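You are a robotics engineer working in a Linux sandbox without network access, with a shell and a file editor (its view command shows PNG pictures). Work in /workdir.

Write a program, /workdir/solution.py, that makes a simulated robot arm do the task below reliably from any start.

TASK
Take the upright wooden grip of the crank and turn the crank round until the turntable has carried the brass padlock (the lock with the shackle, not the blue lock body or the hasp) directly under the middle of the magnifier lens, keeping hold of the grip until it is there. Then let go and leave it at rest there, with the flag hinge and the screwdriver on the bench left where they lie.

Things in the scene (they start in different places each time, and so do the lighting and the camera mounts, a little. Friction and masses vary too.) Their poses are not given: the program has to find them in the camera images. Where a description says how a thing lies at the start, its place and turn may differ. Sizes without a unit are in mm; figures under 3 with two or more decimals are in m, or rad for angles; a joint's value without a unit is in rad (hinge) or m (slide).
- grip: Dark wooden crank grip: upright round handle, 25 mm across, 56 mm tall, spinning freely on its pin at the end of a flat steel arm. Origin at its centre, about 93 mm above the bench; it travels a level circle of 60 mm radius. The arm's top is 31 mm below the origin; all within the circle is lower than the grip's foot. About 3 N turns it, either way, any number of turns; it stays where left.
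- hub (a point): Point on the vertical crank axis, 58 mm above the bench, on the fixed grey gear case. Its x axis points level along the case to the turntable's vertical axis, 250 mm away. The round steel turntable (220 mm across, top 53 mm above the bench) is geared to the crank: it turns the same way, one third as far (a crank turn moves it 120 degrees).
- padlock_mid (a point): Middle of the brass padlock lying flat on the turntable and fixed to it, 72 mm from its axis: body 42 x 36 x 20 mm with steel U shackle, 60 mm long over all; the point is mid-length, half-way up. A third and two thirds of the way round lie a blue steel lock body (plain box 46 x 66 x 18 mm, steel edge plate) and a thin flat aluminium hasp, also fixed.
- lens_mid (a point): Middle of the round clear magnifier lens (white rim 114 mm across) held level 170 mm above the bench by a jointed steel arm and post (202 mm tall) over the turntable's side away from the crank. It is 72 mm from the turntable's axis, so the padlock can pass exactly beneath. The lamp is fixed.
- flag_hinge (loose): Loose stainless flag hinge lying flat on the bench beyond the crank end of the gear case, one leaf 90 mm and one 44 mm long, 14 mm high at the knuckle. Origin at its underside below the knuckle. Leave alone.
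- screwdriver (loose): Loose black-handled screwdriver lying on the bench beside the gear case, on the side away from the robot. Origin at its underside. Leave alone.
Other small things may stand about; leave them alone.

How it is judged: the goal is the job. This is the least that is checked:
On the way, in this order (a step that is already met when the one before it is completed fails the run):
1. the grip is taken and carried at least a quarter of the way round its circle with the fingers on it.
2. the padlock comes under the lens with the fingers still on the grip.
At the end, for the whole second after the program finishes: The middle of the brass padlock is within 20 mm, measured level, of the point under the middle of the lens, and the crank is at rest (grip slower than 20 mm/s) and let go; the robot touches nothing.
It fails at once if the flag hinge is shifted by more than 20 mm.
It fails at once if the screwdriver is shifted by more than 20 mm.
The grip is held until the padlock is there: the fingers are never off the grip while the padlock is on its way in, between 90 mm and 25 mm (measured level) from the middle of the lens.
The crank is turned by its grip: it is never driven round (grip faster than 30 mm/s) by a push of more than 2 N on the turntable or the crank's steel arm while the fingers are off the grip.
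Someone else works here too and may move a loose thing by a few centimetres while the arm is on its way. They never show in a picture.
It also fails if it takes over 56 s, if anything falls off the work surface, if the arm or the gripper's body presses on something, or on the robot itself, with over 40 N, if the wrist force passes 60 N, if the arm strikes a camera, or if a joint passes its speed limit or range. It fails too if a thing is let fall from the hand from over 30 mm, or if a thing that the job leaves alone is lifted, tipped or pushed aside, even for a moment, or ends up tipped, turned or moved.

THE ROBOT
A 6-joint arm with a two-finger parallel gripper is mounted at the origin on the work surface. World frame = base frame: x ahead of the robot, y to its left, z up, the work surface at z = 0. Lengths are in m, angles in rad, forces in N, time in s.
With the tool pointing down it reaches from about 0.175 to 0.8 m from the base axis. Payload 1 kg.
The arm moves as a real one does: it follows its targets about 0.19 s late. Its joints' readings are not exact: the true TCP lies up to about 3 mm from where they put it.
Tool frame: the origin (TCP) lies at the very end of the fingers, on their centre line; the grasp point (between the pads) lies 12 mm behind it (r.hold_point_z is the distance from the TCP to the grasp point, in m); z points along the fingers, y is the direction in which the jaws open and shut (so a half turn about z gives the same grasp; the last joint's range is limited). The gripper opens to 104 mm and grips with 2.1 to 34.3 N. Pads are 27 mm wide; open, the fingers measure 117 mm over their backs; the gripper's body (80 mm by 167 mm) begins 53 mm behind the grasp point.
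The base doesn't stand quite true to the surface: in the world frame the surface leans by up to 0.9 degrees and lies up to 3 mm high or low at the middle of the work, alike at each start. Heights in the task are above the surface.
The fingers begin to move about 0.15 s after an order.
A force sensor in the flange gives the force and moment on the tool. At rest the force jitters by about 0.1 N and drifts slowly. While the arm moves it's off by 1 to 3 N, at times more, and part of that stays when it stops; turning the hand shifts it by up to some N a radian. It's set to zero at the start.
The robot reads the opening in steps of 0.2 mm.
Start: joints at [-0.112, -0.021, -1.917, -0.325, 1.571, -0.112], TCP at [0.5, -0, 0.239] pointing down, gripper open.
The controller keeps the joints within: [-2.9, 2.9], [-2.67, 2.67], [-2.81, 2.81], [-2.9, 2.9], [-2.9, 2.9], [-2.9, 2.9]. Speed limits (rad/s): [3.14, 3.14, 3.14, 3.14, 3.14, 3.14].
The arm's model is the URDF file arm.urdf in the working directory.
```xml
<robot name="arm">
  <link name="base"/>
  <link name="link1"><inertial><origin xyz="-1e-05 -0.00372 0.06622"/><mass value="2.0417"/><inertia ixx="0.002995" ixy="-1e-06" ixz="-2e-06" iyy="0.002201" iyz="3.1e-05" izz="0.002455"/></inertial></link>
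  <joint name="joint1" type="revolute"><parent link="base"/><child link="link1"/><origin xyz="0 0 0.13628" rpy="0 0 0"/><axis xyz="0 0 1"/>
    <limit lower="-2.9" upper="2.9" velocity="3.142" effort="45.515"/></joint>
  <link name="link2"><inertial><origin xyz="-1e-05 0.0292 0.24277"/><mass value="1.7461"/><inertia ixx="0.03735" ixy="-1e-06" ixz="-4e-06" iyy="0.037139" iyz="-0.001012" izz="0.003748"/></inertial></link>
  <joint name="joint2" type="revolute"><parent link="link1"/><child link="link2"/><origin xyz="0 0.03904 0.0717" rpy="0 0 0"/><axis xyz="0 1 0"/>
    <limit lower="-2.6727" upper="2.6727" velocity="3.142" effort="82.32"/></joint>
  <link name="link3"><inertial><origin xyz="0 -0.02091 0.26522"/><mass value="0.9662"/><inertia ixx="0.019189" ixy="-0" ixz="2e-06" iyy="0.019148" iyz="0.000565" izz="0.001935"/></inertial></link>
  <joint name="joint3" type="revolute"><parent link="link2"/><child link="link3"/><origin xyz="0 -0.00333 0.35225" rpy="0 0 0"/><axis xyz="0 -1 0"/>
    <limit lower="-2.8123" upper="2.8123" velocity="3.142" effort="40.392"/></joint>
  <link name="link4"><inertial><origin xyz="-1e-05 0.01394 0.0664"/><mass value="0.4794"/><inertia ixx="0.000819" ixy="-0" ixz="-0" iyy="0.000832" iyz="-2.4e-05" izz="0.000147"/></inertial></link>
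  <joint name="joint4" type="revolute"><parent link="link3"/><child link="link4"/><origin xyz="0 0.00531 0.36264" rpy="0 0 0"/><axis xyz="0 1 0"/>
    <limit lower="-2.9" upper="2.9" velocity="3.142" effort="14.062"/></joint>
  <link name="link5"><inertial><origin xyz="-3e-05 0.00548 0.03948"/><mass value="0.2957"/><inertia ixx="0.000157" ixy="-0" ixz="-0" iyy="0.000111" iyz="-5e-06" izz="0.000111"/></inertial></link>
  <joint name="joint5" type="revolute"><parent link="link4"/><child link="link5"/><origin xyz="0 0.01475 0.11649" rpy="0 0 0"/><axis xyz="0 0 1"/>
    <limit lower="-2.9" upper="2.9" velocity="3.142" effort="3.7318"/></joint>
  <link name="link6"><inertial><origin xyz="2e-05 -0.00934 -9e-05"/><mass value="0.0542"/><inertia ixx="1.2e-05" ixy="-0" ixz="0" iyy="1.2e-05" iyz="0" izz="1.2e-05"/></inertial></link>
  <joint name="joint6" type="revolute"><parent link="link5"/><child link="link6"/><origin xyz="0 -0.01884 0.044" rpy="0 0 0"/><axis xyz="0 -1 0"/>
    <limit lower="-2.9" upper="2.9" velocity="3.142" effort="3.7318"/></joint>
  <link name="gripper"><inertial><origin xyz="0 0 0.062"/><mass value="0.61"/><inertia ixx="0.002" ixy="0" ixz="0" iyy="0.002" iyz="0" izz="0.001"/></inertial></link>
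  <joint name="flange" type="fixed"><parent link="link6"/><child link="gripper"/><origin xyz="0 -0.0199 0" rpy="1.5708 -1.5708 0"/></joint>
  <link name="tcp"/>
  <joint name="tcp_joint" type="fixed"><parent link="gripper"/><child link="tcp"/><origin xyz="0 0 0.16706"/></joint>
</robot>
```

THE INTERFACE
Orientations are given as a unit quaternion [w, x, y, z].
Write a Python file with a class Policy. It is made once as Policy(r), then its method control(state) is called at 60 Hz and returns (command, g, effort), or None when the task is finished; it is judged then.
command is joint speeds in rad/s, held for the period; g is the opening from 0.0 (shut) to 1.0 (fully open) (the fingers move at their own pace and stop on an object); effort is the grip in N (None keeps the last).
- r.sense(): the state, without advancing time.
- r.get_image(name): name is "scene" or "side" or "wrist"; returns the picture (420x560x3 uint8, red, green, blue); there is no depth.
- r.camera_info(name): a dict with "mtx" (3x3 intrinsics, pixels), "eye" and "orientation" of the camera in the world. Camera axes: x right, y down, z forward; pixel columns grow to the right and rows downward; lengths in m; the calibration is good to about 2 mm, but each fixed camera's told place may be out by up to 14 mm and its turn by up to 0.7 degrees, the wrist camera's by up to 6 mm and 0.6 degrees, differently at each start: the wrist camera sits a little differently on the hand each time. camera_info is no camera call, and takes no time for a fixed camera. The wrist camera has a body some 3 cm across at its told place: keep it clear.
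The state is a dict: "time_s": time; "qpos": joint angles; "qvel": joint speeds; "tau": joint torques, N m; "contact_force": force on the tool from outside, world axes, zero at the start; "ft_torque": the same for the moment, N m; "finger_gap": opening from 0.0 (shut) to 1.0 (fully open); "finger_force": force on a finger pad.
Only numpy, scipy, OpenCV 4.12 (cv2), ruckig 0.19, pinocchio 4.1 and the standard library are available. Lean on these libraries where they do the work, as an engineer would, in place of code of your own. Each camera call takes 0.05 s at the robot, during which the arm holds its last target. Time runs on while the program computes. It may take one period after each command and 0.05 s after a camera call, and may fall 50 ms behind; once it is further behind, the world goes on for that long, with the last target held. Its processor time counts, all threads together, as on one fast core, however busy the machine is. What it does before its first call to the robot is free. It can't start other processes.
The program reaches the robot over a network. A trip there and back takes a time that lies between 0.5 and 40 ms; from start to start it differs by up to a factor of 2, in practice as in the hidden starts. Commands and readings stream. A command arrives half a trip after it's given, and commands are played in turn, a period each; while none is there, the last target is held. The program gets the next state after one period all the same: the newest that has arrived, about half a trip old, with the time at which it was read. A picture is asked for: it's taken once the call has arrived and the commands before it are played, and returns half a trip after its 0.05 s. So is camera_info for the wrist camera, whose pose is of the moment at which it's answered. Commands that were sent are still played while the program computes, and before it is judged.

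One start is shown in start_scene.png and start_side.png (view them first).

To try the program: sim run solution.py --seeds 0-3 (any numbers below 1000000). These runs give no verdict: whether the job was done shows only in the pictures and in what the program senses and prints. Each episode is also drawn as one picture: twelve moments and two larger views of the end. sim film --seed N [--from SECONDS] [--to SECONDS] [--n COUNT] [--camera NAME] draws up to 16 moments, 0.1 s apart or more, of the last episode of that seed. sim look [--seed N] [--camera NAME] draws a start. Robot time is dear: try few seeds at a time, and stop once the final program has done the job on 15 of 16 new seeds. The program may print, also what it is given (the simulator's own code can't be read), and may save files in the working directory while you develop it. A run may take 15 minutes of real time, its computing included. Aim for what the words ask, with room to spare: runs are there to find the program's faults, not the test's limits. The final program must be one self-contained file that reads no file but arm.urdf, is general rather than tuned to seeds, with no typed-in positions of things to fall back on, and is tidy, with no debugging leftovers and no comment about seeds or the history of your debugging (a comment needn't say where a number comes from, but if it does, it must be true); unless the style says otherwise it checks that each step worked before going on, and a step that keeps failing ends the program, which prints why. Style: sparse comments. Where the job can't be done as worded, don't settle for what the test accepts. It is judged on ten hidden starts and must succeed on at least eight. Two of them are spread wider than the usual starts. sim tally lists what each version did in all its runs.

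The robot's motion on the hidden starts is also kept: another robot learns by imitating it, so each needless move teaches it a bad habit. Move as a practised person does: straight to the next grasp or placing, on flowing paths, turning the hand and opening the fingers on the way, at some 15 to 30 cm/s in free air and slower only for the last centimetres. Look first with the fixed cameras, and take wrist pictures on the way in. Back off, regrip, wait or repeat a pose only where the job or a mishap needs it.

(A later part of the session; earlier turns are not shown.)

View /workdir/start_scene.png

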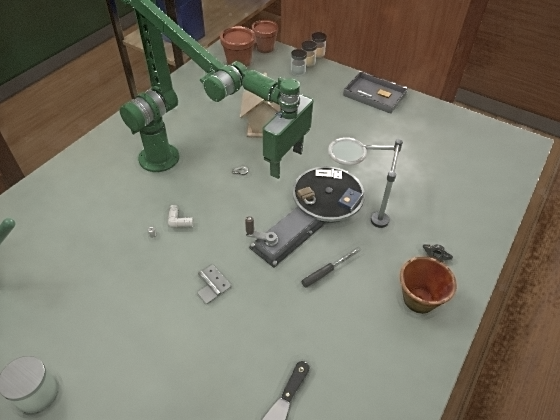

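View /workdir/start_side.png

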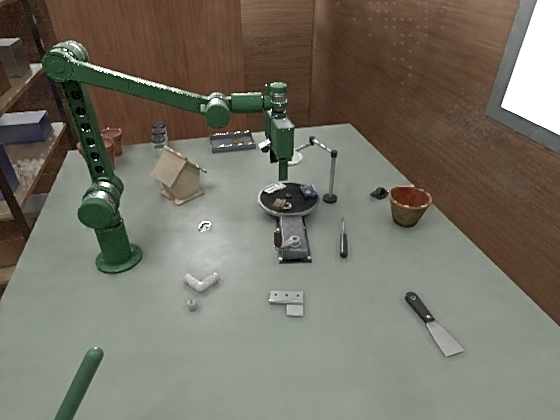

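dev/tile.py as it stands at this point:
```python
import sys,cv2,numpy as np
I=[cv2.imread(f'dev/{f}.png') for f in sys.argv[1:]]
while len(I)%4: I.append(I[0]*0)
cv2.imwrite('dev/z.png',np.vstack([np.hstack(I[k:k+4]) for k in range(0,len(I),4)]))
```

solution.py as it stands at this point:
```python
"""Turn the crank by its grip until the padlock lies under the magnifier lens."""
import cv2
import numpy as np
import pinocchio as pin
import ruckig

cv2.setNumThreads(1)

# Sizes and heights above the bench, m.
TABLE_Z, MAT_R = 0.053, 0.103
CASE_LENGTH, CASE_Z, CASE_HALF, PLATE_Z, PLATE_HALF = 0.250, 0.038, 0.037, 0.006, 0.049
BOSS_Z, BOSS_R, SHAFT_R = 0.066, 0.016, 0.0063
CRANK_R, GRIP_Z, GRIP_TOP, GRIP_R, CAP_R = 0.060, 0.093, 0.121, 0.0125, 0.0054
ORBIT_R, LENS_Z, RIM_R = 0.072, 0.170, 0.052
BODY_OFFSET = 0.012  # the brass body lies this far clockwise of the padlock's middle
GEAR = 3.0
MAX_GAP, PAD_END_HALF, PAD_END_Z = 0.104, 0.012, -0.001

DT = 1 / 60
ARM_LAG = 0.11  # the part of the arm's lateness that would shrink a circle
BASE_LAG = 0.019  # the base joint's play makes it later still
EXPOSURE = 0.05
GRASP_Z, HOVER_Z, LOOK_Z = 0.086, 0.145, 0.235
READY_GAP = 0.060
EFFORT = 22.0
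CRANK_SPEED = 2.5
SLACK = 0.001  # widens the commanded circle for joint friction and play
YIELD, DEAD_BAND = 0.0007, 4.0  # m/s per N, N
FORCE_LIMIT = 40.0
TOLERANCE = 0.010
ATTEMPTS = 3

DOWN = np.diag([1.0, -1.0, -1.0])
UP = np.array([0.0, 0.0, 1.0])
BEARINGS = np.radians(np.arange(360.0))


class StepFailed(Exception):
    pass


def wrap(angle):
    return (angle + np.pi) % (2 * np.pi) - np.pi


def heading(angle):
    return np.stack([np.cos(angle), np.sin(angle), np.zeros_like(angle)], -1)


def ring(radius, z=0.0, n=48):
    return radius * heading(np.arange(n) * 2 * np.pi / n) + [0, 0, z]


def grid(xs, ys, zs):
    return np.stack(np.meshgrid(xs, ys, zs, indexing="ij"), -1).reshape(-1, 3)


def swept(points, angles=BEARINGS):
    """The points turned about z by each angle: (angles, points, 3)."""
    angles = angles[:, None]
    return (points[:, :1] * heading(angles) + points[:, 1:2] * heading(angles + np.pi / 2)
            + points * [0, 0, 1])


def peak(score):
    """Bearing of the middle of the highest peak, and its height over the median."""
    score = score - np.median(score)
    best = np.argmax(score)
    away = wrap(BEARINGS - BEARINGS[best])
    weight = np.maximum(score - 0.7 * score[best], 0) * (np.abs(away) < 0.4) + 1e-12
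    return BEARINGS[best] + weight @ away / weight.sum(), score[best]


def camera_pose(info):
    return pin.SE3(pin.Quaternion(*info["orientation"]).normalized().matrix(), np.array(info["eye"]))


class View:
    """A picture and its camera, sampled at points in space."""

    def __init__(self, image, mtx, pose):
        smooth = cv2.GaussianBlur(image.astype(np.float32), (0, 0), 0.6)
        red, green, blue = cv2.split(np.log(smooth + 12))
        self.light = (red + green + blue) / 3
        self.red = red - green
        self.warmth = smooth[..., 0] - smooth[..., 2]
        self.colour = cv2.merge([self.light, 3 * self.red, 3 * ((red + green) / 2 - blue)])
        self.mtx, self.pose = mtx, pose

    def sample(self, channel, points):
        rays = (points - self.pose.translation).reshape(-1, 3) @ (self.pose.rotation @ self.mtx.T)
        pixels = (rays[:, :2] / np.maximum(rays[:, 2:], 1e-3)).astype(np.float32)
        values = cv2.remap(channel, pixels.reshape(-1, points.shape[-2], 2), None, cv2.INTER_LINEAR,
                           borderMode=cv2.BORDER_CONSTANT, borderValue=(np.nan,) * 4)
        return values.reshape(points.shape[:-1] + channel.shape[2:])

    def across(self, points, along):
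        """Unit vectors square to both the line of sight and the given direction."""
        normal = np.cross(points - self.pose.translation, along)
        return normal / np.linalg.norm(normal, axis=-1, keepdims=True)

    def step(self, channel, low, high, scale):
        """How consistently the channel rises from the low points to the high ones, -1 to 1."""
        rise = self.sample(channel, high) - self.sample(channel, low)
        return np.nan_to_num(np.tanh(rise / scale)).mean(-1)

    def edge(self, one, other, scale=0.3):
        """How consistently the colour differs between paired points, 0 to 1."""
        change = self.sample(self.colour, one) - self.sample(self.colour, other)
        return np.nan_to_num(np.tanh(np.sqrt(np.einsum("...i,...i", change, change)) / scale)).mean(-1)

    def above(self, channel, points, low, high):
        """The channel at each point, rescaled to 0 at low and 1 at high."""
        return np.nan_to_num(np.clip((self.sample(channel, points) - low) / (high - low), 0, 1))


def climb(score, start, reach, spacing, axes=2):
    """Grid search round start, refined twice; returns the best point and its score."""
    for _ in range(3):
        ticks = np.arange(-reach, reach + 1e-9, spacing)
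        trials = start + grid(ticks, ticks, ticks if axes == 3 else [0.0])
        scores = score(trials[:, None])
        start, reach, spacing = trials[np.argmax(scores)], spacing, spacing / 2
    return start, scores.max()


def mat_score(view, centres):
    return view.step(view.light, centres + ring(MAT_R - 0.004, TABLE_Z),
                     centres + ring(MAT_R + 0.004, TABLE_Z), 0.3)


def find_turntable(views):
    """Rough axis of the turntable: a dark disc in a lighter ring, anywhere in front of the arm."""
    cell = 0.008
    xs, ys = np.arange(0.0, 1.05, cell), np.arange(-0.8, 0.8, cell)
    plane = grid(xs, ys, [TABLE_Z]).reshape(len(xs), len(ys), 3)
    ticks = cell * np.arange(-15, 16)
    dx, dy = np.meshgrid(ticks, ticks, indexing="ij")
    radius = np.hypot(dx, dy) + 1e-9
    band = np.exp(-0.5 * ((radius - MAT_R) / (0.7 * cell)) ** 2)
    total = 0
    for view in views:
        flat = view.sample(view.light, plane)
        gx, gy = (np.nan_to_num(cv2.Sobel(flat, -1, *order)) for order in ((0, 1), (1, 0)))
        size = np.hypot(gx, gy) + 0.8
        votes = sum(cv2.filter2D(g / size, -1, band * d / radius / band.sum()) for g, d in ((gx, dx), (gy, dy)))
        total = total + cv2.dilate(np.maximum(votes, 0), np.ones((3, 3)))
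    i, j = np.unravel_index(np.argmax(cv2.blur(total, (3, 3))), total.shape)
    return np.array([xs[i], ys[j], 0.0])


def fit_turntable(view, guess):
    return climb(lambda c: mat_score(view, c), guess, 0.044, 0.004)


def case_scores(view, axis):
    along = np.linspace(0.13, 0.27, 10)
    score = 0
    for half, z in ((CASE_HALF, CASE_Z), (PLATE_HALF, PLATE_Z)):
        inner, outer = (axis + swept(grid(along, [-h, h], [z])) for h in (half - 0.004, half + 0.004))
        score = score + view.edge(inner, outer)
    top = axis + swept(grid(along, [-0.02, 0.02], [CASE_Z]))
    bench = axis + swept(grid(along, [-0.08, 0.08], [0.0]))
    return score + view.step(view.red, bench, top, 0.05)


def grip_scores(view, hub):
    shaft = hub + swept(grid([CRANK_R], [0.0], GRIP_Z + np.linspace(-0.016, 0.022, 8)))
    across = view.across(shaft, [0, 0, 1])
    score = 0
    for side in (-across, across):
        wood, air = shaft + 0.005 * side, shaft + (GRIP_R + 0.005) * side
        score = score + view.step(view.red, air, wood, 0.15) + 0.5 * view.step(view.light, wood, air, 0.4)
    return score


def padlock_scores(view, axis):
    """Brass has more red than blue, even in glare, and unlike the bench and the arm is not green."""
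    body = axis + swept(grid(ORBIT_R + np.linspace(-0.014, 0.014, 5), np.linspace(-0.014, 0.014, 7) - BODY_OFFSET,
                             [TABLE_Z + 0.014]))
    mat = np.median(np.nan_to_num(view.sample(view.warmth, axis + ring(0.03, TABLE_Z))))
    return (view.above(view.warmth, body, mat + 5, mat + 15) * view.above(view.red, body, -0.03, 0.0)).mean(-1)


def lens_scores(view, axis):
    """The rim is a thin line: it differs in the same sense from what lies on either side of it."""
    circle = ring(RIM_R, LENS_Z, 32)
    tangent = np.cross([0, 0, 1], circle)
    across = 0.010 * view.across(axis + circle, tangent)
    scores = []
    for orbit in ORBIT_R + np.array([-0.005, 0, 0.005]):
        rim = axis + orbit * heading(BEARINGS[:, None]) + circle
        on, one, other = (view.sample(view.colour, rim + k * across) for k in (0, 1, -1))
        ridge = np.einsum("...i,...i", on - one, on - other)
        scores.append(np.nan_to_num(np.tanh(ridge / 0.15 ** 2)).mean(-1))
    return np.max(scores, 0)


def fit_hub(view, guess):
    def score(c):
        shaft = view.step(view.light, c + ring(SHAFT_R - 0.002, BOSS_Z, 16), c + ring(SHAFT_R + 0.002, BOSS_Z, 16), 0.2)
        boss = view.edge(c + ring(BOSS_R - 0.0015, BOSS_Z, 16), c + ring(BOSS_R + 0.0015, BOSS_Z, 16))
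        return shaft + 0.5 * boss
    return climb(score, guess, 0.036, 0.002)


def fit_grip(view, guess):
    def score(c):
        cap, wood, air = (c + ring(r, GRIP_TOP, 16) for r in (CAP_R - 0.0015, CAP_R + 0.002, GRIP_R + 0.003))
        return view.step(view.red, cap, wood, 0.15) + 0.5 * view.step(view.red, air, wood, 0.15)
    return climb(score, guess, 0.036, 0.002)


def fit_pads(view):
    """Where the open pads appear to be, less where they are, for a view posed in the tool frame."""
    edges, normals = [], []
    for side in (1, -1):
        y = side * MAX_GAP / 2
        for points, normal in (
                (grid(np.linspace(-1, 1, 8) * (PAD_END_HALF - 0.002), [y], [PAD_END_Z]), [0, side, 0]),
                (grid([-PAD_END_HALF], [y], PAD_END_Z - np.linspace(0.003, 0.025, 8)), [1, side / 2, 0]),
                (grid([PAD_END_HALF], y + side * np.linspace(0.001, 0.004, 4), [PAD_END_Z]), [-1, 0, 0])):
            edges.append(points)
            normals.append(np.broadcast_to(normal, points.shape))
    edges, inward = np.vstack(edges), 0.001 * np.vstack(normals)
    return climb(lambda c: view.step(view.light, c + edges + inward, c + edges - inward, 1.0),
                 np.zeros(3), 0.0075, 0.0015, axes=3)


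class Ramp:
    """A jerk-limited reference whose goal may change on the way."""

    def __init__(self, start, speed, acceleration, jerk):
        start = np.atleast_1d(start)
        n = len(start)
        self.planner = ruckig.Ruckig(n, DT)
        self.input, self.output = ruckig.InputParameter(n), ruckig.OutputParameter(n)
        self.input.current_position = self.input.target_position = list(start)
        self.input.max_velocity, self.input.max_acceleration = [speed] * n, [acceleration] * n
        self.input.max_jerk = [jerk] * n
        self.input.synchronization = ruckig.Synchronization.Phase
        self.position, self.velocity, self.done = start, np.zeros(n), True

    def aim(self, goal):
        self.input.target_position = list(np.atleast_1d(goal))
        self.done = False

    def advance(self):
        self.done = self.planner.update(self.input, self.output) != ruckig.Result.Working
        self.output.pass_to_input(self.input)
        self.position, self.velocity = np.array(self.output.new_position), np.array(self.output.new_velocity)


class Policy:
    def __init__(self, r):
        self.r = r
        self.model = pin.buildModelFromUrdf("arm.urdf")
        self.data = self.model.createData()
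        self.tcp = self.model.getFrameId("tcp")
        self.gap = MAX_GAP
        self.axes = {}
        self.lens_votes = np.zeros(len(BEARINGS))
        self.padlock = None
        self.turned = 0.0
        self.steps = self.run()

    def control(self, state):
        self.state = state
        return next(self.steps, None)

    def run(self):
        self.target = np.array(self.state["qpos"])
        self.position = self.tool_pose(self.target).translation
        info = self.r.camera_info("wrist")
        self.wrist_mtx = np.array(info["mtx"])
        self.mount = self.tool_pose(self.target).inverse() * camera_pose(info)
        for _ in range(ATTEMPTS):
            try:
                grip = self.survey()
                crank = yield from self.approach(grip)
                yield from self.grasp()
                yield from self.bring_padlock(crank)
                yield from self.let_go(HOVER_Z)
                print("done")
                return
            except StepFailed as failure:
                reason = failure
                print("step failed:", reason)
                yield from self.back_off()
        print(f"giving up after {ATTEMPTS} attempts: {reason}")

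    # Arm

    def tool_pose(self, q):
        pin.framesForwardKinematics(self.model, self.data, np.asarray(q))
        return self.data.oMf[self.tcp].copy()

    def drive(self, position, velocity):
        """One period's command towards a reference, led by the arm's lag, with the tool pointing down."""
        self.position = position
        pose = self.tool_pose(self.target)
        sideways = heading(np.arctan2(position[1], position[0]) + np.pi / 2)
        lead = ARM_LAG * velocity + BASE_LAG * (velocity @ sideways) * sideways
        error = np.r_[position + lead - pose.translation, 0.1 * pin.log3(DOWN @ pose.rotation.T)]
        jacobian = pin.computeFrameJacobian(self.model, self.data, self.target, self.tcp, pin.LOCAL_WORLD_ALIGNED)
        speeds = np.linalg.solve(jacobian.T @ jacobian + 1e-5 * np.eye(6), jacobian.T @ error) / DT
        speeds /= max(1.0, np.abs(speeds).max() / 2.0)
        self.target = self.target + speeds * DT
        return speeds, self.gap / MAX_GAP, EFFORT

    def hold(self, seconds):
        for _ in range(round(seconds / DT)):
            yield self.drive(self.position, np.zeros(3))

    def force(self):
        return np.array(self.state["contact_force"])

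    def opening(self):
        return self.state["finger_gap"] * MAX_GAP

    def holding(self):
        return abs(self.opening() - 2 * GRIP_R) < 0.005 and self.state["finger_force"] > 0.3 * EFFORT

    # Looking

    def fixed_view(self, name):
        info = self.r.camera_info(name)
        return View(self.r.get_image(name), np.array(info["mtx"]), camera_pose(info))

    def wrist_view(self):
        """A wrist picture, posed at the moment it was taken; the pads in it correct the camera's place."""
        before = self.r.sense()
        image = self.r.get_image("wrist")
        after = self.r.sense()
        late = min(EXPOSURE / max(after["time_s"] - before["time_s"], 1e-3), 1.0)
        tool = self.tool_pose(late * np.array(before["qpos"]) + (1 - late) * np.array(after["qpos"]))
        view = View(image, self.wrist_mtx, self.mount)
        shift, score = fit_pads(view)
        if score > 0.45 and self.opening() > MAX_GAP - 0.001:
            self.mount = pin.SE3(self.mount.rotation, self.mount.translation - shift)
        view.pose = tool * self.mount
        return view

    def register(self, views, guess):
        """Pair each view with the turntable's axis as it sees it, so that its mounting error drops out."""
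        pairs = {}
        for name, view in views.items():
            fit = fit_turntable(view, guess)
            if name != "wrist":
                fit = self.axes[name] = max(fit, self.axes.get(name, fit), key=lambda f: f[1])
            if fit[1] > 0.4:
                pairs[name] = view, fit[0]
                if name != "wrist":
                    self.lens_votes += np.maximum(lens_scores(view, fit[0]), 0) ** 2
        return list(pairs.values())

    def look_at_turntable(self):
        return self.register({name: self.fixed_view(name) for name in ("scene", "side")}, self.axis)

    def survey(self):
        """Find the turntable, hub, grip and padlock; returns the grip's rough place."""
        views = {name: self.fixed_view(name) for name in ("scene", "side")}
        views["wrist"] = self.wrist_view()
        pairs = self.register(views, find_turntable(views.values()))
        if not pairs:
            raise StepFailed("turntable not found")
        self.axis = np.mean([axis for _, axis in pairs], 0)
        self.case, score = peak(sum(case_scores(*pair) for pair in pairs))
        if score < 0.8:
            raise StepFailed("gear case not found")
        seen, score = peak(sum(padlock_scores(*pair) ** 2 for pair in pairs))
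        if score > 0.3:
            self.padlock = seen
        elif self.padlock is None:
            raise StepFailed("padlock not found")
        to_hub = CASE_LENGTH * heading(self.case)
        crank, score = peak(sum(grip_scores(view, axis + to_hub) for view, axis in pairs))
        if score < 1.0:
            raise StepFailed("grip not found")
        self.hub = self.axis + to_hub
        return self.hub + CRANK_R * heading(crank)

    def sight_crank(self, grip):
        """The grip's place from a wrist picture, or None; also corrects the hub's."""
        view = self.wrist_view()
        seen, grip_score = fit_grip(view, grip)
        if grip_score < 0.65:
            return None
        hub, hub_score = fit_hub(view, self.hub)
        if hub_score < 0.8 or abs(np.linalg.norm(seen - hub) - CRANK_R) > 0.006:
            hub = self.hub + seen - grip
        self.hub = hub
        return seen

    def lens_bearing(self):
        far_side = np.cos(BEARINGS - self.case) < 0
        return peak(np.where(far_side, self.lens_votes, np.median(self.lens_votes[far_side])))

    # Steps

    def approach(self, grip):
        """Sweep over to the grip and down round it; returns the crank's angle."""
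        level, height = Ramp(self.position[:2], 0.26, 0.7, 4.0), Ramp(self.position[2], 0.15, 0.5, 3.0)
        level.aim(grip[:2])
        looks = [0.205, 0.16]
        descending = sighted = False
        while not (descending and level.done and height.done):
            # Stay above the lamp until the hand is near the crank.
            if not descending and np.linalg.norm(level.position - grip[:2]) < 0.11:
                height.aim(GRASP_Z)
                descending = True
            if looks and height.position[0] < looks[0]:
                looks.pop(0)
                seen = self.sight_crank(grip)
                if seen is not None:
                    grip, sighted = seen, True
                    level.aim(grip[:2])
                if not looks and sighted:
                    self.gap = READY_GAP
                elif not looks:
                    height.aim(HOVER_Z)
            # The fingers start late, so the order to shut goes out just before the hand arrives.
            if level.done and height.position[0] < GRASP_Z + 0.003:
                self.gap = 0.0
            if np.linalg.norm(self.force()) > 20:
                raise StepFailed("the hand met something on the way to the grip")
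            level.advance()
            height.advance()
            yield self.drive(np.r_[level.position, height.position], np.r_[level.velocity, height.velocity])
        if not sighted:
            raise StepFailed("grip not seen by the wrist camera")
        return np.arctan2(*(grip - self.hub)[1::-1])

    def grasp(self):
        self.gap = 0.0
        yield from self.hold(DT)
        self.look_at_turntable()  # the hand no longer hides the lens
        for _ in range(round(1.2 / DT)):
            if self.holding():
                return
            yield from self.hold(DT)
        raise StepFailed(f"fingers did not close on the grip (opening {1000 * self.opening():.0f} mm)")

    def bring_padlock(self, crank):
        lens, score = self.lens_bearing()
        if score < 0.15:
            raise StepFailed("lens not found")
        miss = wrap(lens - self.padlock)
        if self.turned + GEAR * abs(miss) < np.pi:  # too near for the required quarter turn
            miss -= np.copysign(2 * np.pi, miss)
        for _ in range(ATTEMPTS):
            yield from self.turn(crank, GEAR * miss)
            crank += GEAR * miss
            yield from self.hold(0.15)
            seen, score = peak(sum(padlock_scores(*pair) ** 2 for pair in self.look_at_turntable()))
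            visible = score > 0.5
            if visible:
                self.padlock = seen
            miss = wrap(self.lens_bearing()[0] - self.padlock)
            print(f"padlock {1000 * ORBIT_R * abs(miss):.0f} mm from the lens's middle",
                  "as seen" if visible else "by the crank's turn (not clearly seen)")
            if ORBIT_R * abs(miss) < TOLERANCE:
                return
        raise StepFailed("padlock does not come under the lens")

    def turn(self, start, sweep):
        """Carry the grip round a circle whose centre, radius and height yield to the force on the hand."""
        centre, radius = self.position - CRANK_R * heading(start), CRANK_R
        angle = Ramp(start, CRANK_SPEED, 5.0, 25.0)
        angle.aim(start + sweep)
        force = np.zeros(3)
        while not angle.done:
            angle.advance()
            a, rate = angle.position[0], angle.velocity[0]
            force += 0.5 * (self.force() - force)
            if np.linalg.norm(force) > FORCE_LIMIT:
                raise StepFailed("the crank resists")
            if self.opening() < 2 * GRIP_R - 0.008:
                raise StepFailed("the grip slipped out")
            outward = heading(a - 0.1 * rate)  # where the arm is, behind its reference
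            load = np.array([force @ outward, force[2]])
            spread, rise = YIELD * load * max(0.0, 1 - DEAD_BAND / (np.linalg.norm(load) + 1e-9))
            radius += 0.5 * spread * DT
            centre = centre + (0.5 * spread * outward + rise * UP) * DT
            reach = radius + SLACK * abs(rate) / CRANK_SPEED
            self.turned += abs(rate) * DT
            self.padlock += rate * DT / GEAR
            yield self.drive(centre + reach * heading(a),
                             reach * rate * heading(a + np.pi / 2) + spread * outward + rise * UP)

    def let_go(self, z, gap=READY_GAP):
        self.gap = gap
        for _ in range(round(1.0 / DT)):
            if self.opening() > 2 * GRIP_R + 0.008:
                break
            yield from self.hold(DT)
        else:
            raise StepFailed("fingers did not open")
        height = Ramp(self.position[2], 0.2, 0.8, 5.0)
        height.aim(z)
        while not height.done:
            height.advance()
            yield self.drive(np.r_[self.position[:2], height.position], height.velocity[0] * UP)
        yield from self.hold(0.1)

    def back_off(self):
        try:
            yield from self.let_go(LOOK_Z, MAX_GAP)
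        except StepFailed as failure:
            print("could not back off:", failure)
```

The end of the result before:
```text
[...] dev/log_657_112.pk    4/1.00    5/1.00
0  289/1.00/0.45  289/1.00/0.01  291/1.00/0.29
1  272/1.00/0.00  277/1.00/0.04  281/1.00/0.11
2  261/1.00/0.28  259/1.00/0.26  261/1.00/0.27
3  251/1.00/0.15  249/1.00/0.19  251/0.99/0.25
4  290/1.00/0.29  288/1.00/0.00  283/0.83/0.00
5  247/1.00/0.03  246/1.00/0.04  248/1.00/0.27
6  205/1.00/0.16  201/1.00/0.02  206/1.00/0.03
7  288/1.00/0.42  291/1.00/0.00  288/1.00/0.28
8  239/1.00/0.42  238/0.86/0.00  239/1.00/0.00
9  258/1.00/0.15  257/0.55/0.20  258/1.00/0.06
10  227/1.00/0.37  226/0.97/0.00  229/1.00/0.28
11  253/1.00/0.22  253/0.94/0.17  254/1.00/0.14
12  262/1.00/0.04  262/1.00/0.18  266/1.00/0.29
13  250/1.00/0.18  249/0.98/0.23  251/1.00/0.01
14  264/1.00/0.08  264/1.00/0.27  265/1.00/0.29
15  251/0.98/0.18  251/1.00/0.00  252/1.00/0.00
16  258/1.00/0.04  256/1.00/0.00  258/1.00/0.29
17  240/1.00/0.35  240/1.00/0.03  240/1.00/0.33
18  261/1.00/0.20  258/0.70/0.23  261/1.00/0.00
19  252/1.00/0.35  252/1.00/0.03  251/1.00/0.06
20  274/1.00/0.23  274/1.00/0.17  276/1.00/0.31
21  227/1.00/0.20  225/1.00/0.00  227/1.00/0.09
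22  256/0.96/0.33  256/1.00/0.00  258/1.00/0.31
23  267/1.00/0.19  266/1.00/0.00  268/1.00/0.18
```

```bash
cd /workdir; cat > dev/hook3.py <<'E'

_P3=Policy
class Policy(_P3):
    n=0
    def survey(s):
        s.n+=1; g=super().survey(); s.padlock+=0.3; return g
    def sight_crank(s,g):
        o=super().sight_crank(g)
        return o+[.032,0,0] if s.n==1 and o is not None else o
E
cat solution.py dev/hook.py dev/hook3.py > dev/dbg.py; sim run dev/dbg.py --seeds 12; sed -n '/^class Policy/,$p' solution.py; awk 'length>120' solution.py
```

```text
seed 12: ran (14.77 s, 0.1 s of it while the program computed)
  peaks (forces smoothed over 0.04 s; joint_speed as a share of its limit): {'wrist_N': 8.86, 'joint_speed': 0.27}
  printed:
    sight t=1.04 [-2.   0.5] [ 0.5 -1.5] r=58.4 hub [ 0.47  -0.074] mount [  71.    24.4 -143. ]
    sight t=1.40 [-31.   -2.5] [ 2. -2.] r=59.1 hub [ 0.472 -0.076] mount [  74.4   27.8 -148.3]
    step failed: fingers did not close on the grip (opening 0 mm)
    sight t=5.76 [-2.  2.] [0. 0.] r=58.4 hub [ 0.47  -0.074] mount [  70.3   24.4 -143. ]
    sight t=6.12 [ 0.  -1.5] [ 0. -1.] r=58.9 hub [ 0.47  -0.075] mount [  70.7   25.6 -144.9]
    turn 433 t=7.1..10.8 Fmax 10.2 Fmean 5.9 gap 24.0..24.0 dc [-0.9  1.   1.3] lens 159/4.18
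    padlock 21 mm from the lens's middle as seen
    turn 50 t=10.9..12.1 Fmax 8.2 Fmean 5.7 gap 24.0..24.0 dc [-0.  -0.1 -0.4] lens 159/5.17
    padlock 2 mm from the lens's middle as seen
    done
    log_489_175
seed 12 drawn, picture: /workdir/pics/film_51_12.png
1 run
class Policy:
    def __init__(self, r):
        self.r = r
        self.model = pin.buildModelFromUrdf("arm.urdf")
        self.data = self.model.createData()
        self.tcp = self.model.getFrameId("tcp")
        self.gap = MAX_GAP
        self.axes = {}
        self.lens_votes = np.zeros(len(BEARINGS))
        self.padlock = None
        self.turned = 0.0
        self.steps = self.run()

    def control(self, state):
        self.state = state
        return next(self.steps, None)

    def run(self):
        self.target = np.array(self.state["qpos"])
        self.position = self.tool_pose(self.target).translation
        info = self.r.camera_info("wrist")
        self.wrist_mtx = np.array(info["mtx"])
        self.mount = self.tool_pose(self.target).inverse() * camera_pose(info)
        for _ in range(ATTEMPTS):
            try:
                grip = self.survey()
                crank = yield from self.approach(grip)
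                yield from self.grasp()
                yield from self.bring_padlock(crank)
                yield from self.let_go(HOVER_Z)
                print("done")
                return
            except StepFailed as failure:
                reason = failure
                print("step failed:", reason)
                yield from self.back_off()
        print(f"giving up after {ATTEMPTS} attempts: {reason}")

    # Arm

    def tool_pose(self, q):
        pin.framesForwardKinematics(self.model, self.data, np.asarray(q))
        return self.data.oMf[self.tcp].copy()

    def drive(self, position, velocity):
        """One period's command towards a reference, led by the arm's lag, with the tool pointing down."""
        self.position = position
        pose = self.tool_pose(self.target)
        sideways = heading(np.arctan2(position[1], position[0]) + np.pi / 2)
        lead = ARM_LAG * velocity + BASE_LAG * (velocity @ sideways) * sideways
        error = np.r_[position + lead - pose.translation, 0.1 * pin.log3(DOWN @ pose.rotation.T)]
        jacobian = pin.computeFrameJacobian(self.model, self.data, self.target, self.tcp, pin.LOCAL_WORLD_ALIGNED)
        speeds = np.linalg.solve(jacobian.T @ jacobian + 1e-5 * np.eye(6), jacobian.T @ error) / DT
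        speeds /= max(1.0, np.abs(speeds).max() / 2.0)
        self.target = self.target + speeds * DT
        return speeds, self.gap / MAX_GAP, EFFORT

    def hold(self, seconds):
        for _ in range(round(seconds / DT)):
            yield self.drive(self.position, np.zeros(3))

    def force(self):
        return np.array(self.state["contact_force"])

    def opening(self):
        return self.state["finger_gap"] * MAX_GAP

    def holding(self):
        return abs(self.opening() - 2 * GRIP_R) < 0.005 and self.state["finger_force"] > 0.3 * EFFORT

    # Looking

    def fixed_view(self, name):
        info = self.r.camera_info(name)
        return View(self.r.get_image(name), np.array(info["mtx"]), camera_pose(info))

    def wrist_view(self):
        """A wrist picture, posed at the moment it was taken; the pads in it correct the camera's place."""
        before = self.r.sense()
        image = self.r.get_image("wrist")
        after = self.r.sense()
        late = min(EXPOSURE / max(after["time_s"] - before["time_s"], 1e-3), 1.0)
        tool = self.tool_pose(late * np.array(before["qpos"]) + (1 - late) * np.array(after["qpos"]))
        view = View(image, self.wrist_mtx, self.mount)
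        shift, score = fit_pads(view)
        if score > 0.45 and self.opening() > MAX_GAP - 0.001:
            self.mount = pin.SE3(self.mount.rotation, self.mount.translation - shift)
        view.pose = tool * self.mount
        return view

    def register(self, views, guess):
        """Pair each view with the turntable's axis as it sees it, so that its mounting error drops out."""
        pairs = {}
        for name, view in views.items():
            fit = fit_turntable(view, guess)
            if name != "wrist":
                fit = self.axes[name] = max(fit, self.axes.get(name, fit), key=lambda f: f[1])
            if fit[1] > 0.4:
                pairs[name] = view, fit[0]
                if name != "wrist":
                    self.lens_votes += np.maximum(lens_scores(view, fit[0]), 0) ** 2
        return list(pairs.values())

    def look_at_turntable(self):
        return self.register({name: self.fixed_view(name) for name in ("scene", "side")}, self.axis)

    def survey(self):
        """Find the turntable, hub, grip and padlock; returns the grip's rough place."""
        views = {name: self.fixed_view(name) for name in ("scene", "side")}
        views["wrist"] = self.wrist_view()
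        pairs = self.register(views, find_turntable(views.values()))
        if not pairs:
            raise StepFailed("turntable not found")
        self.axis = np.mean([axis for _, axis in pairs], 0)
        self.case, score = peak(sum(case_scores(*pair) for pair in pairs))
        if score < 0.8:
            raise StepFailed("gear case not found")
        seen, score = peak(sum(padlock_scores(*pair) ** 2 for pair in pairs))
        if score > 0.3:
            self.padlock = seen
        elif self.padlock is None:
            raise StepFailed("padlock not found")
        to_hub = CASE_LENGTH * heading(self.case)
        crank, score = peak(sum(grip_scores(view, axis + to_hub) for view, axis in pairs))
        if score < 1.0:
            raise StepFailed("grip not found")
        self.hub = self.axis + to_hub
        return self.hub + CRANK_R * heading(crank)

    def sight_crank(self, grip):
        """The grip's place from a wrist picture, or None; also corrects the hub's."""
        view = self.wrist_view()
        seen, grip_score = fit_grip(view, grip)
        if grip_score < 0.65:
            return None
        hub, hub_score = fit_hub(view, self.hub)
        if hub_score < 0.8 or abs(np.linalg.norm(seen - hub) - CRANK_R) > 0.006:
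            hub = self.hub + seen - grip
        self.hub = hub
        return seen

    def lens_bearing(self):
        far_side = np.cos(BEARINGS - self.case) < 0
        return peak(np.where(far_side, self.lens_votes, np.median(self.lens_votes[far_side])))

    # Steps

    def approach(self, grip):
        """Sweep over to the grip and down round it; returns the crank's angle."""
        level, height = Ramp(self.position[:2], 0.26, 0.7, 4.0), Ramp(self.position[2], 0.15, 0.5, 3.0)
        level.aim(grip[:2])
        looks = [0.205, 0.16]
        descending = sighted = False
        while not (descending and level.done and height.done):
            # Stay above the lamp until the hand is near the crank.
            if not descending and np.linalg.norm(level.position - grip[:2]) < 0.11:
                height.aim(GRASP_Z)
                descending = True
            if looks and height.position[0] < looks[0]:
                looks.pop(0)
                seen = self.sight_crank(grip)
                if seen is not None:
                    grip, sighted = seen, True
                    level.aim(grip[:2])
                if not looks and sighted:
                    self.gap = READY_GAP
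                elif not looks:
                    height.aim(HOVER_Z)
            # The fingers start late, so the order to shut goes out just before the hand arrives.
            if level.done and height.position[0] < GRASP_Z + 0.003:
                self.gap = 0.0
            if np.linalg.norm(self.force()) > 20:
                raise StepFailed("the hand met something on the way to the grip")
            level.advance()
            height.advance()
            yield self.drive(np.r_[level.position, height.position], np.r_[level.velocity, height.velocity])
        if not sighted:
            raise StepFailed("grip not seen by the wrist camera")
        return np.arctan2(*(grip - self.hub)[1::-1])

    def grasp(self):
        self.gap = 0.0
        yield from self.hold(DT)
        self.look_at_turntable()  # the hand no longer hides the lens
        for _ in range(round(1.2 / DT)):
            if self.holding():
                return
            yield from self.hold(DT)
        raise StepFailed(f"fingers did not close on the grip (opening {1000 * self.opening():.0f} mm)")

    def bring_padlock(self, crank):
        lens, score = self.lens_bearing()
        if score < 0.15:
            raise StepFailed("lens not found")
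        miss = wrap(lens - self.padlock)
        if self.turned + GEAR * abs(miss) < np.pi:  # too near for the required quarter turn
            miss -= np.copysign(2 * np.pi, miss)
        for _ in range(ATTEMPTS):
            yield from self.turn(crank, GEAR * miss)
            crank += GEAR * miss
            yield from self.hold(0.15)
            seen, score = peak(sum(padlock_scores(*pair) ** 2 for pair in self.look_at_turntable()))
            visible = score > 0.5
            if visible:
                self.padlock = seen
            miss = wrap(self.lens_bearing()[0] - self.padlock)
            print(f"padlock {1000 * ORBIT_R * abs(miss):.0f} mm from the lens's middle",
                  "as seen" if visible else "by the crank's turn (not clearly seen)")
            if ORBIT_R * abs(miss) < TOLERANCE:
                return
        raise StepFailed("padlock does not come under the lens")

    def turn(self, start, sweep):
        """Carry the grip round a circle whose centre, radius and height yield to the force on the hand."""
        centre, radius = self.position - CRANK_R * heading(start), CRANK_R
        angle = Ramp(start, CRANK_SPEED, 5.0, 25.0)
        angle.aim(start + sweep)
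        force = np.zeros(3)
        while not angle.done:
            angle.advance()
            a, rate = angle.position[0], angle.velocity[0]
            force += 0.5 * (self.force() - force)
            if np.linalg.norm(force) > FORCE_LIMIT:
                raise StepFailed("the crank resists")
            if self.opening() < 2 * GRIP_R - 0.008:
                raise StepFailed("the grip slipped out")
            outward = heading(a - 0.1 * rate)  # where the arm is, behind its reference
            load = np.array([force @ outward, force[2]])
            spread, rise = YIELD * load * max(0.0, 1 - DEAD_BAND / (np.linalg.norm(load) + 1e-9))
            radius += 0.5 * spread * DT
            centre = centre + (0.5 * spread * outward + rise * UP) * DT
            reach = radius + SLACK * abs(rate) / CRANK_SPEED
            self.turned += abs(rate) * DT
            self.padlock += rate * DT / GEAR
            yield self.drive(centre + reach * heading(a),
                             reach * rate * heading(a + np.pi / 2) + spread * outward + rise * UP)

    def let_go(self, z, gap=READY_GAP):
        self.gap = gap
        for _ in range(round(1.0 / DT)):
            if self.opening() > 2 * GRIP_R + 0.008:
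                break
            yield from self.hold(DT)
        else:
            raise StepFailed("fingers did not open")
        height = Ramp(self.position[2], 0.2, 0.8, 5.0)
        height.aim(z)
        while not height.done:
            height.advance()
            yield self.drive(np.r_[self.position[:2], height.position], height.velocity[0] * UP)
        yield from self.hold(0.1)

    def back_off(self):
        try:
            yield from self.let_go(LOOK_Z, MAX_GAP)
        except StepFailed as failure:
            print("could not back off:", failure)
```

```bash
cd /workdir; python3 - <<'E'
s=open('solution.py').read()
s=s.replace('''            self.mount = pin.SE3(self.mount.rotation, self.mount.translation - shift)
        view.pose = tool * self.mount
''','''            self.pad_shifts.append(shift)
        shift = np.median(self.pad_shifts, 0) if self.pad_shifts else np.zeros(3)
        view.pose = tool * pin.SE3(self.mount.rotation, self.mount.translation - shift)
''').replace("        self.axes = {}\n","        self.axes = {}\n        self.pad_shifts = []\n")
s=s.replace("# the hand no longer hides the lens","# while the fingers shut, in case the hand hid the lens at the start")
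s=s.replace("TOLERANCE = 0.010","TOLERANCE = 0.010").replace("EFFORT = 22.0","EFFORT = 22.0").replace("CRANK_SPEED = 2.5","CRANK_SPEED = 2.5  # rad/s").replace("SLACK = 0.001  #","SLACK = 0.001  #")
open('solution.py','w').write(s)
E
sim run solution.py --seeds 1000-1007 | grep -v printed
```

```text
seed 1000: ran (8.98 s, 0.05 s of it while the program computed)
  peaks (forces smoothed over 0.04 s; joint_speed as a share of its limit): {'wrist_N': 24.34, 'joint_speed': 0.21}
    padlock 3 mm from the lens's middle as seen
    done
seed 1001: ran (9.97 s, 0.06 s of it while the program computed)
  peaks (forces smoothed over 0.04 s; joint_speed as a share of its limit): {'wrist_N': 9.51, 'joint_speed': 0.25}
    padlock 2 mm from the lens's middle as seen
    done
seed 1002: ran (9.67 s, 0.06 s of it while the program computed)
  peaks (forces smoothed over 0.04 s; joint_speed as a share of its limit): {'wrist_N': 21.57, 'joint_speed': 0.22}
    padlock 1 mm from the lens's middle as seen
    done
seed 1003: ran (9.47 s, 0.06 s of it while the program computed)
  peaks (forces smoothed over 0.04 s; joint_speed as a share of its limit): {'wrist_N': 18.16, 'joint_speed': 0.27}
    padlock 2 mm from the lens's middle as seen
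    done
seed 1004: ran (9.49 s, 0.05 s of it while the program computed)
  peaks (forces smoothed over 0.04 s; joint_speed as a share of its limit): {'wrist_N': 12.41, 'joint_speed': 0.25}
    padlock 3 mm from the lens's middle as seen
    done
seed 1005: ran (9.22 s, 0.05 s of it while the program computed)
  peaks (forces smoothed over 0.04 s; joint_speed as a share of its limit): {'wrist_N': 10.68, 'joint_speed': 0.25}
    padlock 0 mm from the lens's middle as seen
    done
seed 1006: ran (10.07 s, 0.06 s of it while the program computed)
  peaks (forces smoothed over 0.04 s; joint_speed as a share of its limit): {'wrist_N': 11.47, 'joint_speed': 0.22}
    padlock 2 mm from the lens's middle as seen
    done
seed 1007: ran (9.22 s, 0.06 s of it while the program computed)
  peaks (forces smoothed over 0.04 s; joint_speed as a share of its limit): {'wrist_N': 17.44, 'joint_speed': 0.26}
    padlock 1 mm from the lens's middle as seen
    done
seed 1000 drawn, picture: /workdir/pics/film_59_1000.png
seed 1001 drawn, picture: /workdir/pics/film_59_1001.png
seed 1002 drawn, picture: /workdir/pics/film_59_1002.png
seed 1003 drawn, picture: /workdir/pics/film_59_1003.png
seed 1004 drawn, picture: /workdir/pics/film_59_1004.png
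seed 1005 drawn, picture: /workdir/pics/film_59_1005.png
seed 1006 drawn, picture: /workdir/pics/film_59_1006.png
seed 1007 drawn, picture: /workdir/pics/film_59_1007.png
8 run
```

```bash
cd /workdir; sim run solution.py --seeds 1008-1015 | grep -v 'printed\|drawn'; python3 - <<'E'
import cv2,glob,numpy as np
T=[]
for s in range(1000,1016):
    im=cv2.imread(sorted(glob.glob(f'pics/film_*_{s}.png'))[-1])
    f=lambda a:cv2.resize(a[35:185,100:260],None,fx=1.6,fy=1.6,interpolation=cv2.INTER_CUBIC)
    T.append(np.hstack([f(im[0:225,0:300]),f(im[450:675,900:1200])]))
T+= [T[0]*0]*2
cv2.imwrite('dev/z.png',np.vstack([np.hstack(T[k:k+3]) for k in range(0,18,3)]))
E
sim film --seed 1000 --from 0.3 --to 3.3 --n 16 --camera side
```

View /workdir/dev/z.png

```text
seed 1008: ran (8.99 s, 0.05 s of it while the program computed)
  peaks (forces smoothed over 0.04 s; joint_speed as a share of its limit): {'wrist_N': 9.73, 'joint_speed': 0.24}
    padlock 0 mm from the lens's middle by the crank's turn (not clearly seen)
    done
seed 1009: ran (9.77 s, 0.05 s of it while the program computed)
  peaks (forces smoothed over 0.04 s; joint_speed as a share of its limit): {'wrist_N': 9.31, 'joint_speed': 0.27}
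    padlock 2 mm from the lens's middle as seen
    done
seed 1010: ran (9.97 s, 0.06 s of it while the program computed)
  peaks (forces smoothed over 0.04 s; joint_speed as a share of its limit): {'wrist_N': 13.8, 'joint_speed': 0.23}
    padlock 0 mm from the lens's middle as seen
    done
seed 1011: ran (9.12 s, 0.05 s of it while the program computed)
  peaks (forces smoothed over 0.04 s; joint_speed as a share of its limit): {'wrist_N': 17.65, 'joint_speed': 0.17}
    padlock 4 mm from the lens's middle as seen
    done
seed 1012: ran (9.24 s)
  peaks (forces smoothed over 0.04 s; joint_speed as a share of its limit): {'wrist_N': 11.32, 'joint_speed': 0.24}
    padlock 10 mm from the lens's middle as seen
    done
seed 1013: ran (9.29 s, 0.05 s of it while the program computed)
  peaks (forces smoothed over 0.04 s; joint_speed as a share of its limit): {'wrist_N': 8.01, 'joint_speed': 0.31}
    padlock 1 mm from the lens's middle as seen
    done
seed 1014: ran (9.02 s, 0.05 s of it while the program computed)
  peaks (forces smoothed over 0.04 s; joint_speed as a share of its limit): {'wrist_N': 17.79, 'joint_speed': 0.27}
    padlock 1 mm from the lens's middle as seen
    done
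seed 1015: ran (9.53 s, 0.05 s of it while the program computed)
  peaks (forces smoothed over 0.04 s; joint_speed as a share of its limit): {'wrist_N': 19.33, 'joint_speed': 0.27}
    padlock 4 mm from the lens's middle as seen
    done
8 run
picture: /workdir/pics/part_0_1000.png
```

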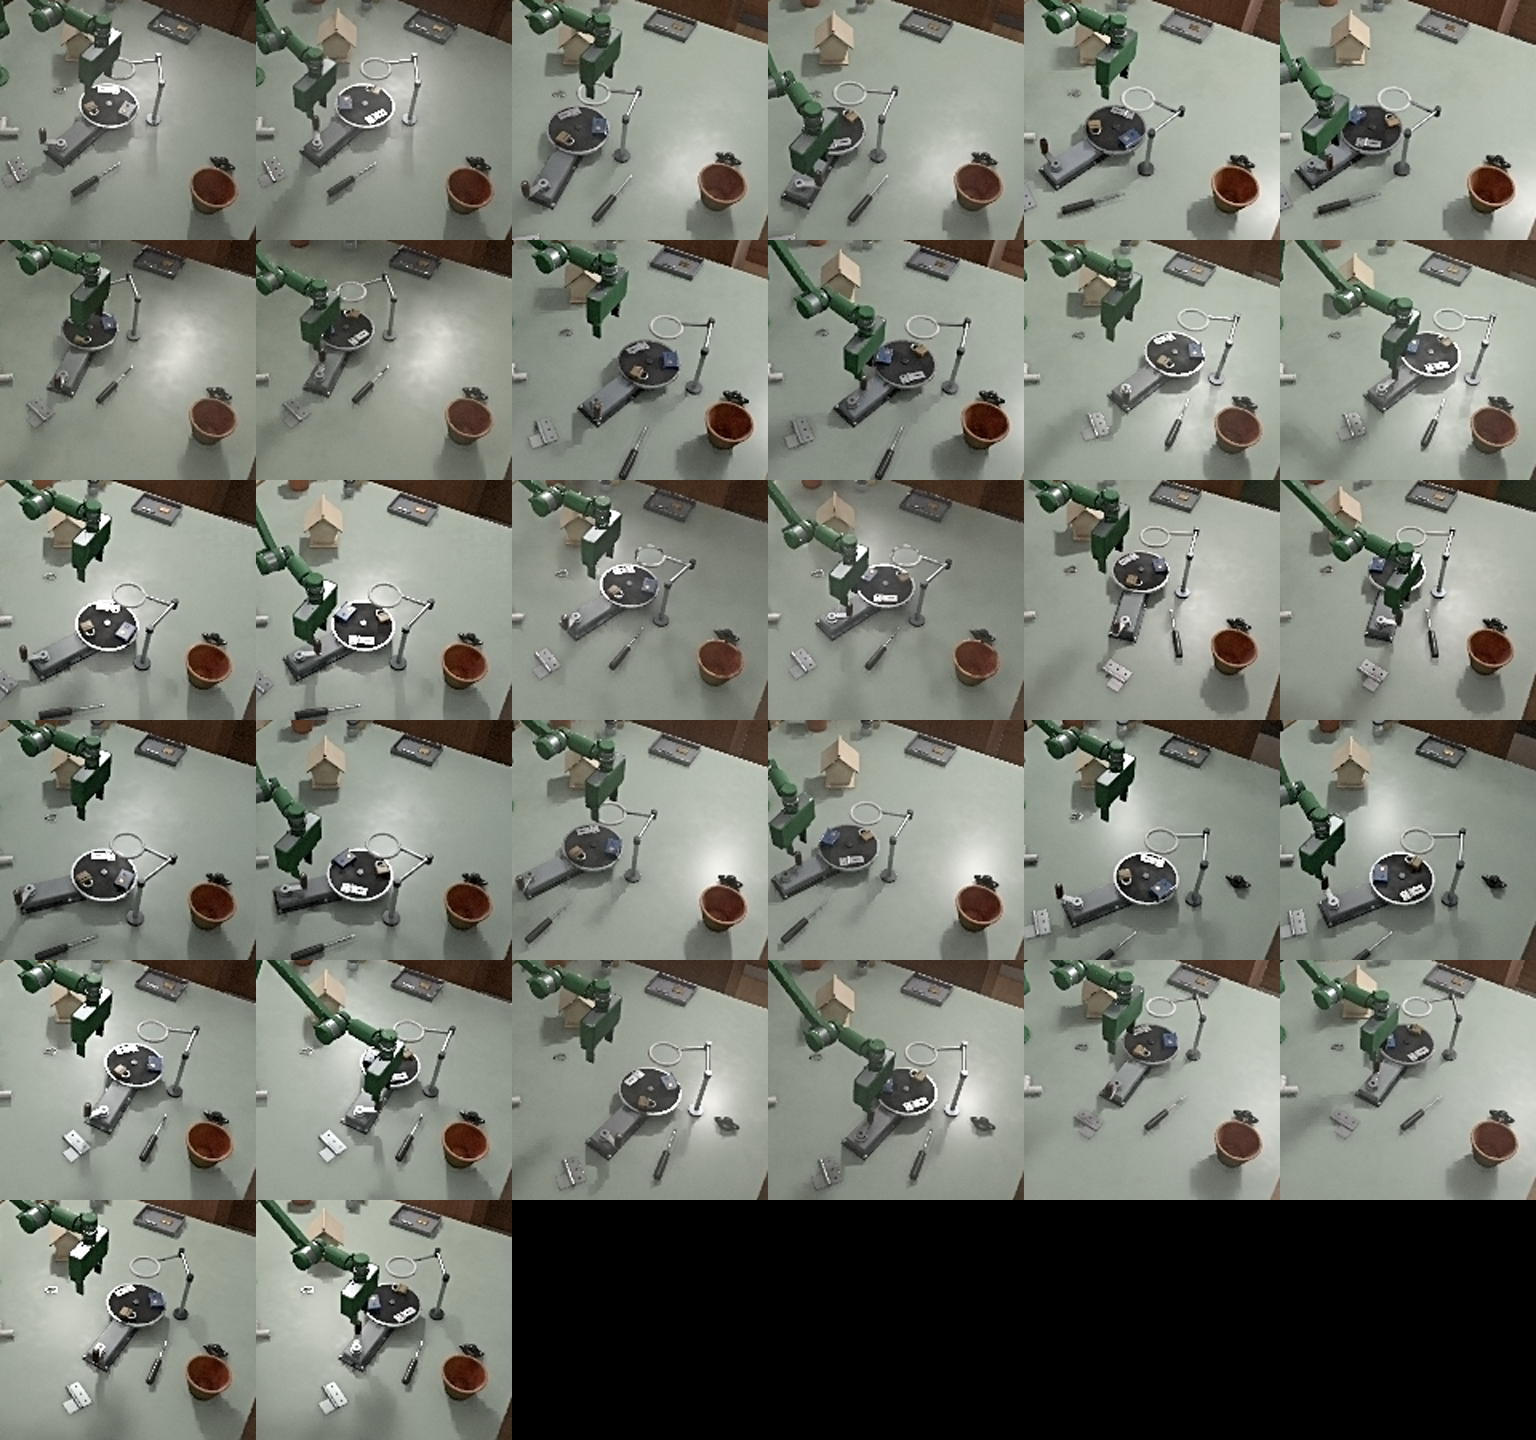

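```bash
cd /workdir; cat solution.py dev/hook.py dev/hook2.py > dev/dbg.py; (sim run dev/dbg.py --seeds 1008; sim run dev/dbg.py --seeds 1012) | grep -v 'drawn\|printed' | tee dev/out; python3 dev/tile.py $(grep -o 'log_.*' dev/out); sim tally | tail -8
```

View /workdir/dev/z.png

View /workdir/pics/part_0_1000.png

```text
seed 1008: ran (11.97 s)
  peaks (forces smoothed over 0.04 s; joint_speed as a share of its limit): {'wrist_N': 15.84, 'joint_speed': 0.26}
    sight t=1.01 [ 3. -2.] [ 4.5 -3. ] r=59.1 hub [ 0.589 -0.063] mount [  72.9   24.1 -146. ]
    sight t=1.37 [ 1.  -0.5] [-1. -1.] r=58.5 hub [ 0.588 -0.064] mount [  72.9   24.1 -146. ]
    turn 468 t=2.3..6.3 Fmax 18.5 Fmean 6.6 gap 24.0..24.0 dc [-0.1  0.5  0.3] lens 150/1.85
    padlock 0 mm from the lens's middle by the crank's turn (not clearly seen)
    done
    job ended t=7.6
    log_528_183
1 run
seed 1012: ran (12.25 s)
  peaks (forces smoothed over 0.04 s; joint_speed as a share of its limit): {'wrist_N': 11.32, 'joint_speed': 0.24}
    sight t=1.01 [7.5 0.5] [8.5 0. ] r=60.1 hub [ 0.604 -0.073] mount [  72.9   24.1 -146. ]
    sight t=1.37 [ 0.5 -0.5] [ 0.  -1.5] r=59.0 hub [ 0.604 -0.075] mount [  72.9   24.1 -146. ]
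    turn 512 t=2.3..6.6 Fmax 12.8 Fmean 7.0 gap 24.0..24.0 dc [-0.5  1.   1.4] lens 159/1.67
    padlock 10 mm from the lens's middle as seen
    done
    job ended t=7.9
    log_580_177
1 run
version 5, dev/dbg.py: 3 runs, on seeds 0-2; peak wrist force 22 N, highest fall 0 mm, largest shift of a thing to be left alone 0 mm
version 6, dev/dbg.py: 3 runs, on seeds 0-2; peak wrist force 14 N, highest fall 0 mm, largest shift of a thing to be left alone 0 mm
version 7, dev/dbg.py: 8 runs, on seeds 2-9; peak wrist force 27 N, highest fall 0 mm, largest shift of a thing to be left alone 0 mm
version 8, dev/dbg.py: 3 runs, on seeds 5,8-9; peak wrist force 25 N, highest fall 0 mm, largest shift of a thing to be left alone 0 mm
version 9, dev/dbg.py: 4 runs, on seeds 8-11; peak wrist force 22 N, highest fall 0 mm, largest shift of a thing to be left alone 0 mm
version 10, dev/dbg.py: 1 runs, on seeds 12; peak wrist force 9 N, highest fall 0 mm, largest shift of a thing to be left alone 0 mm
version 11, solution.py as it stands: 16 runs, on seeds 1000-1015; peak wrist force 24 N, highest fall 0 mm, largest shift of a thing to be left alone 0 mm
version 12, dev/dbg.py: 2 runs, on seeds 1008,1012; peak wrist force 16 N, highest fall 0 mm, largest shift of a thing to be left alone 0 mm
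```

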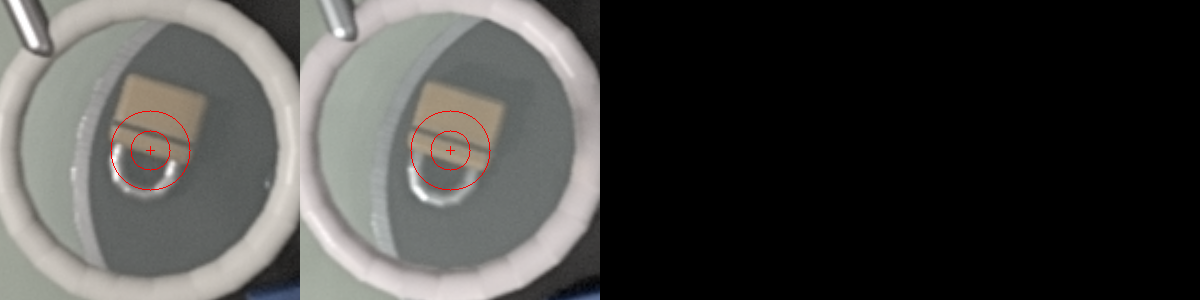

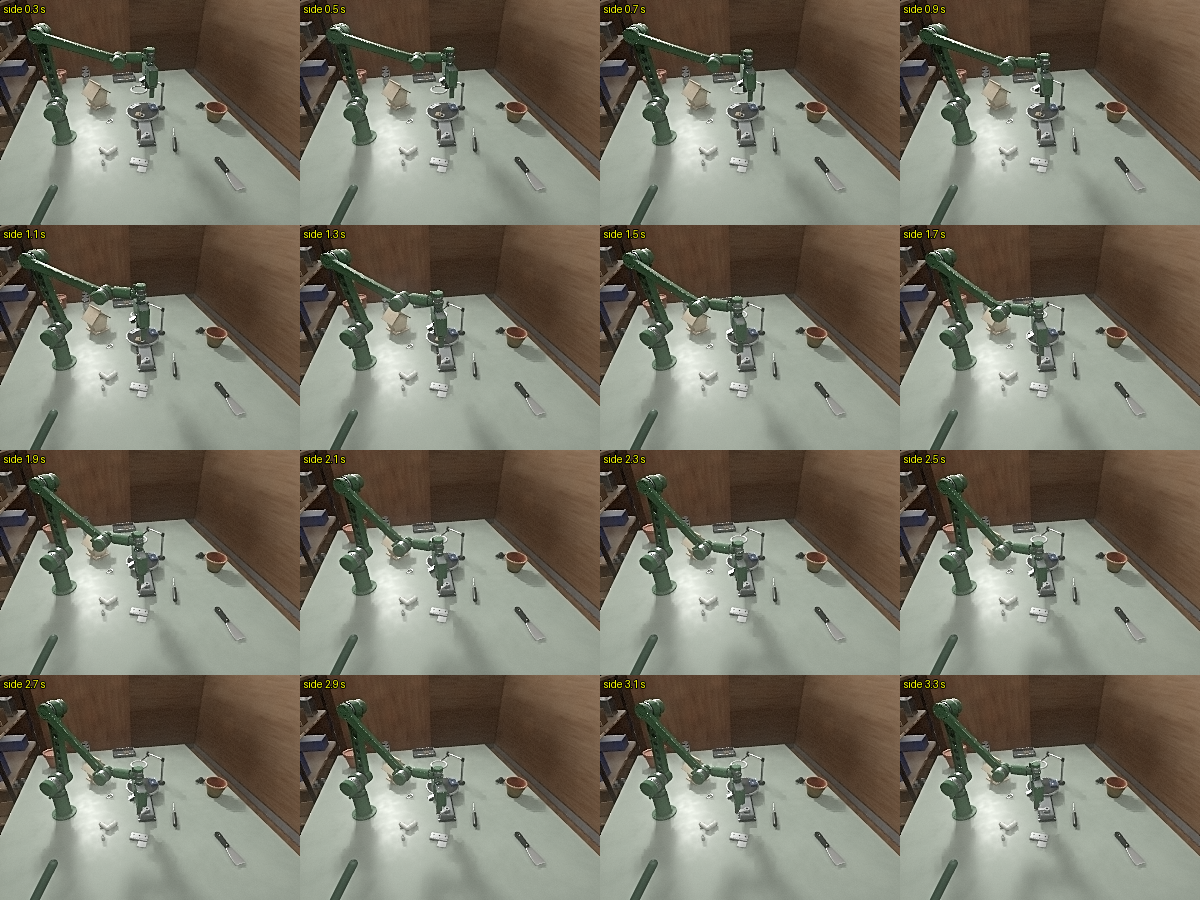

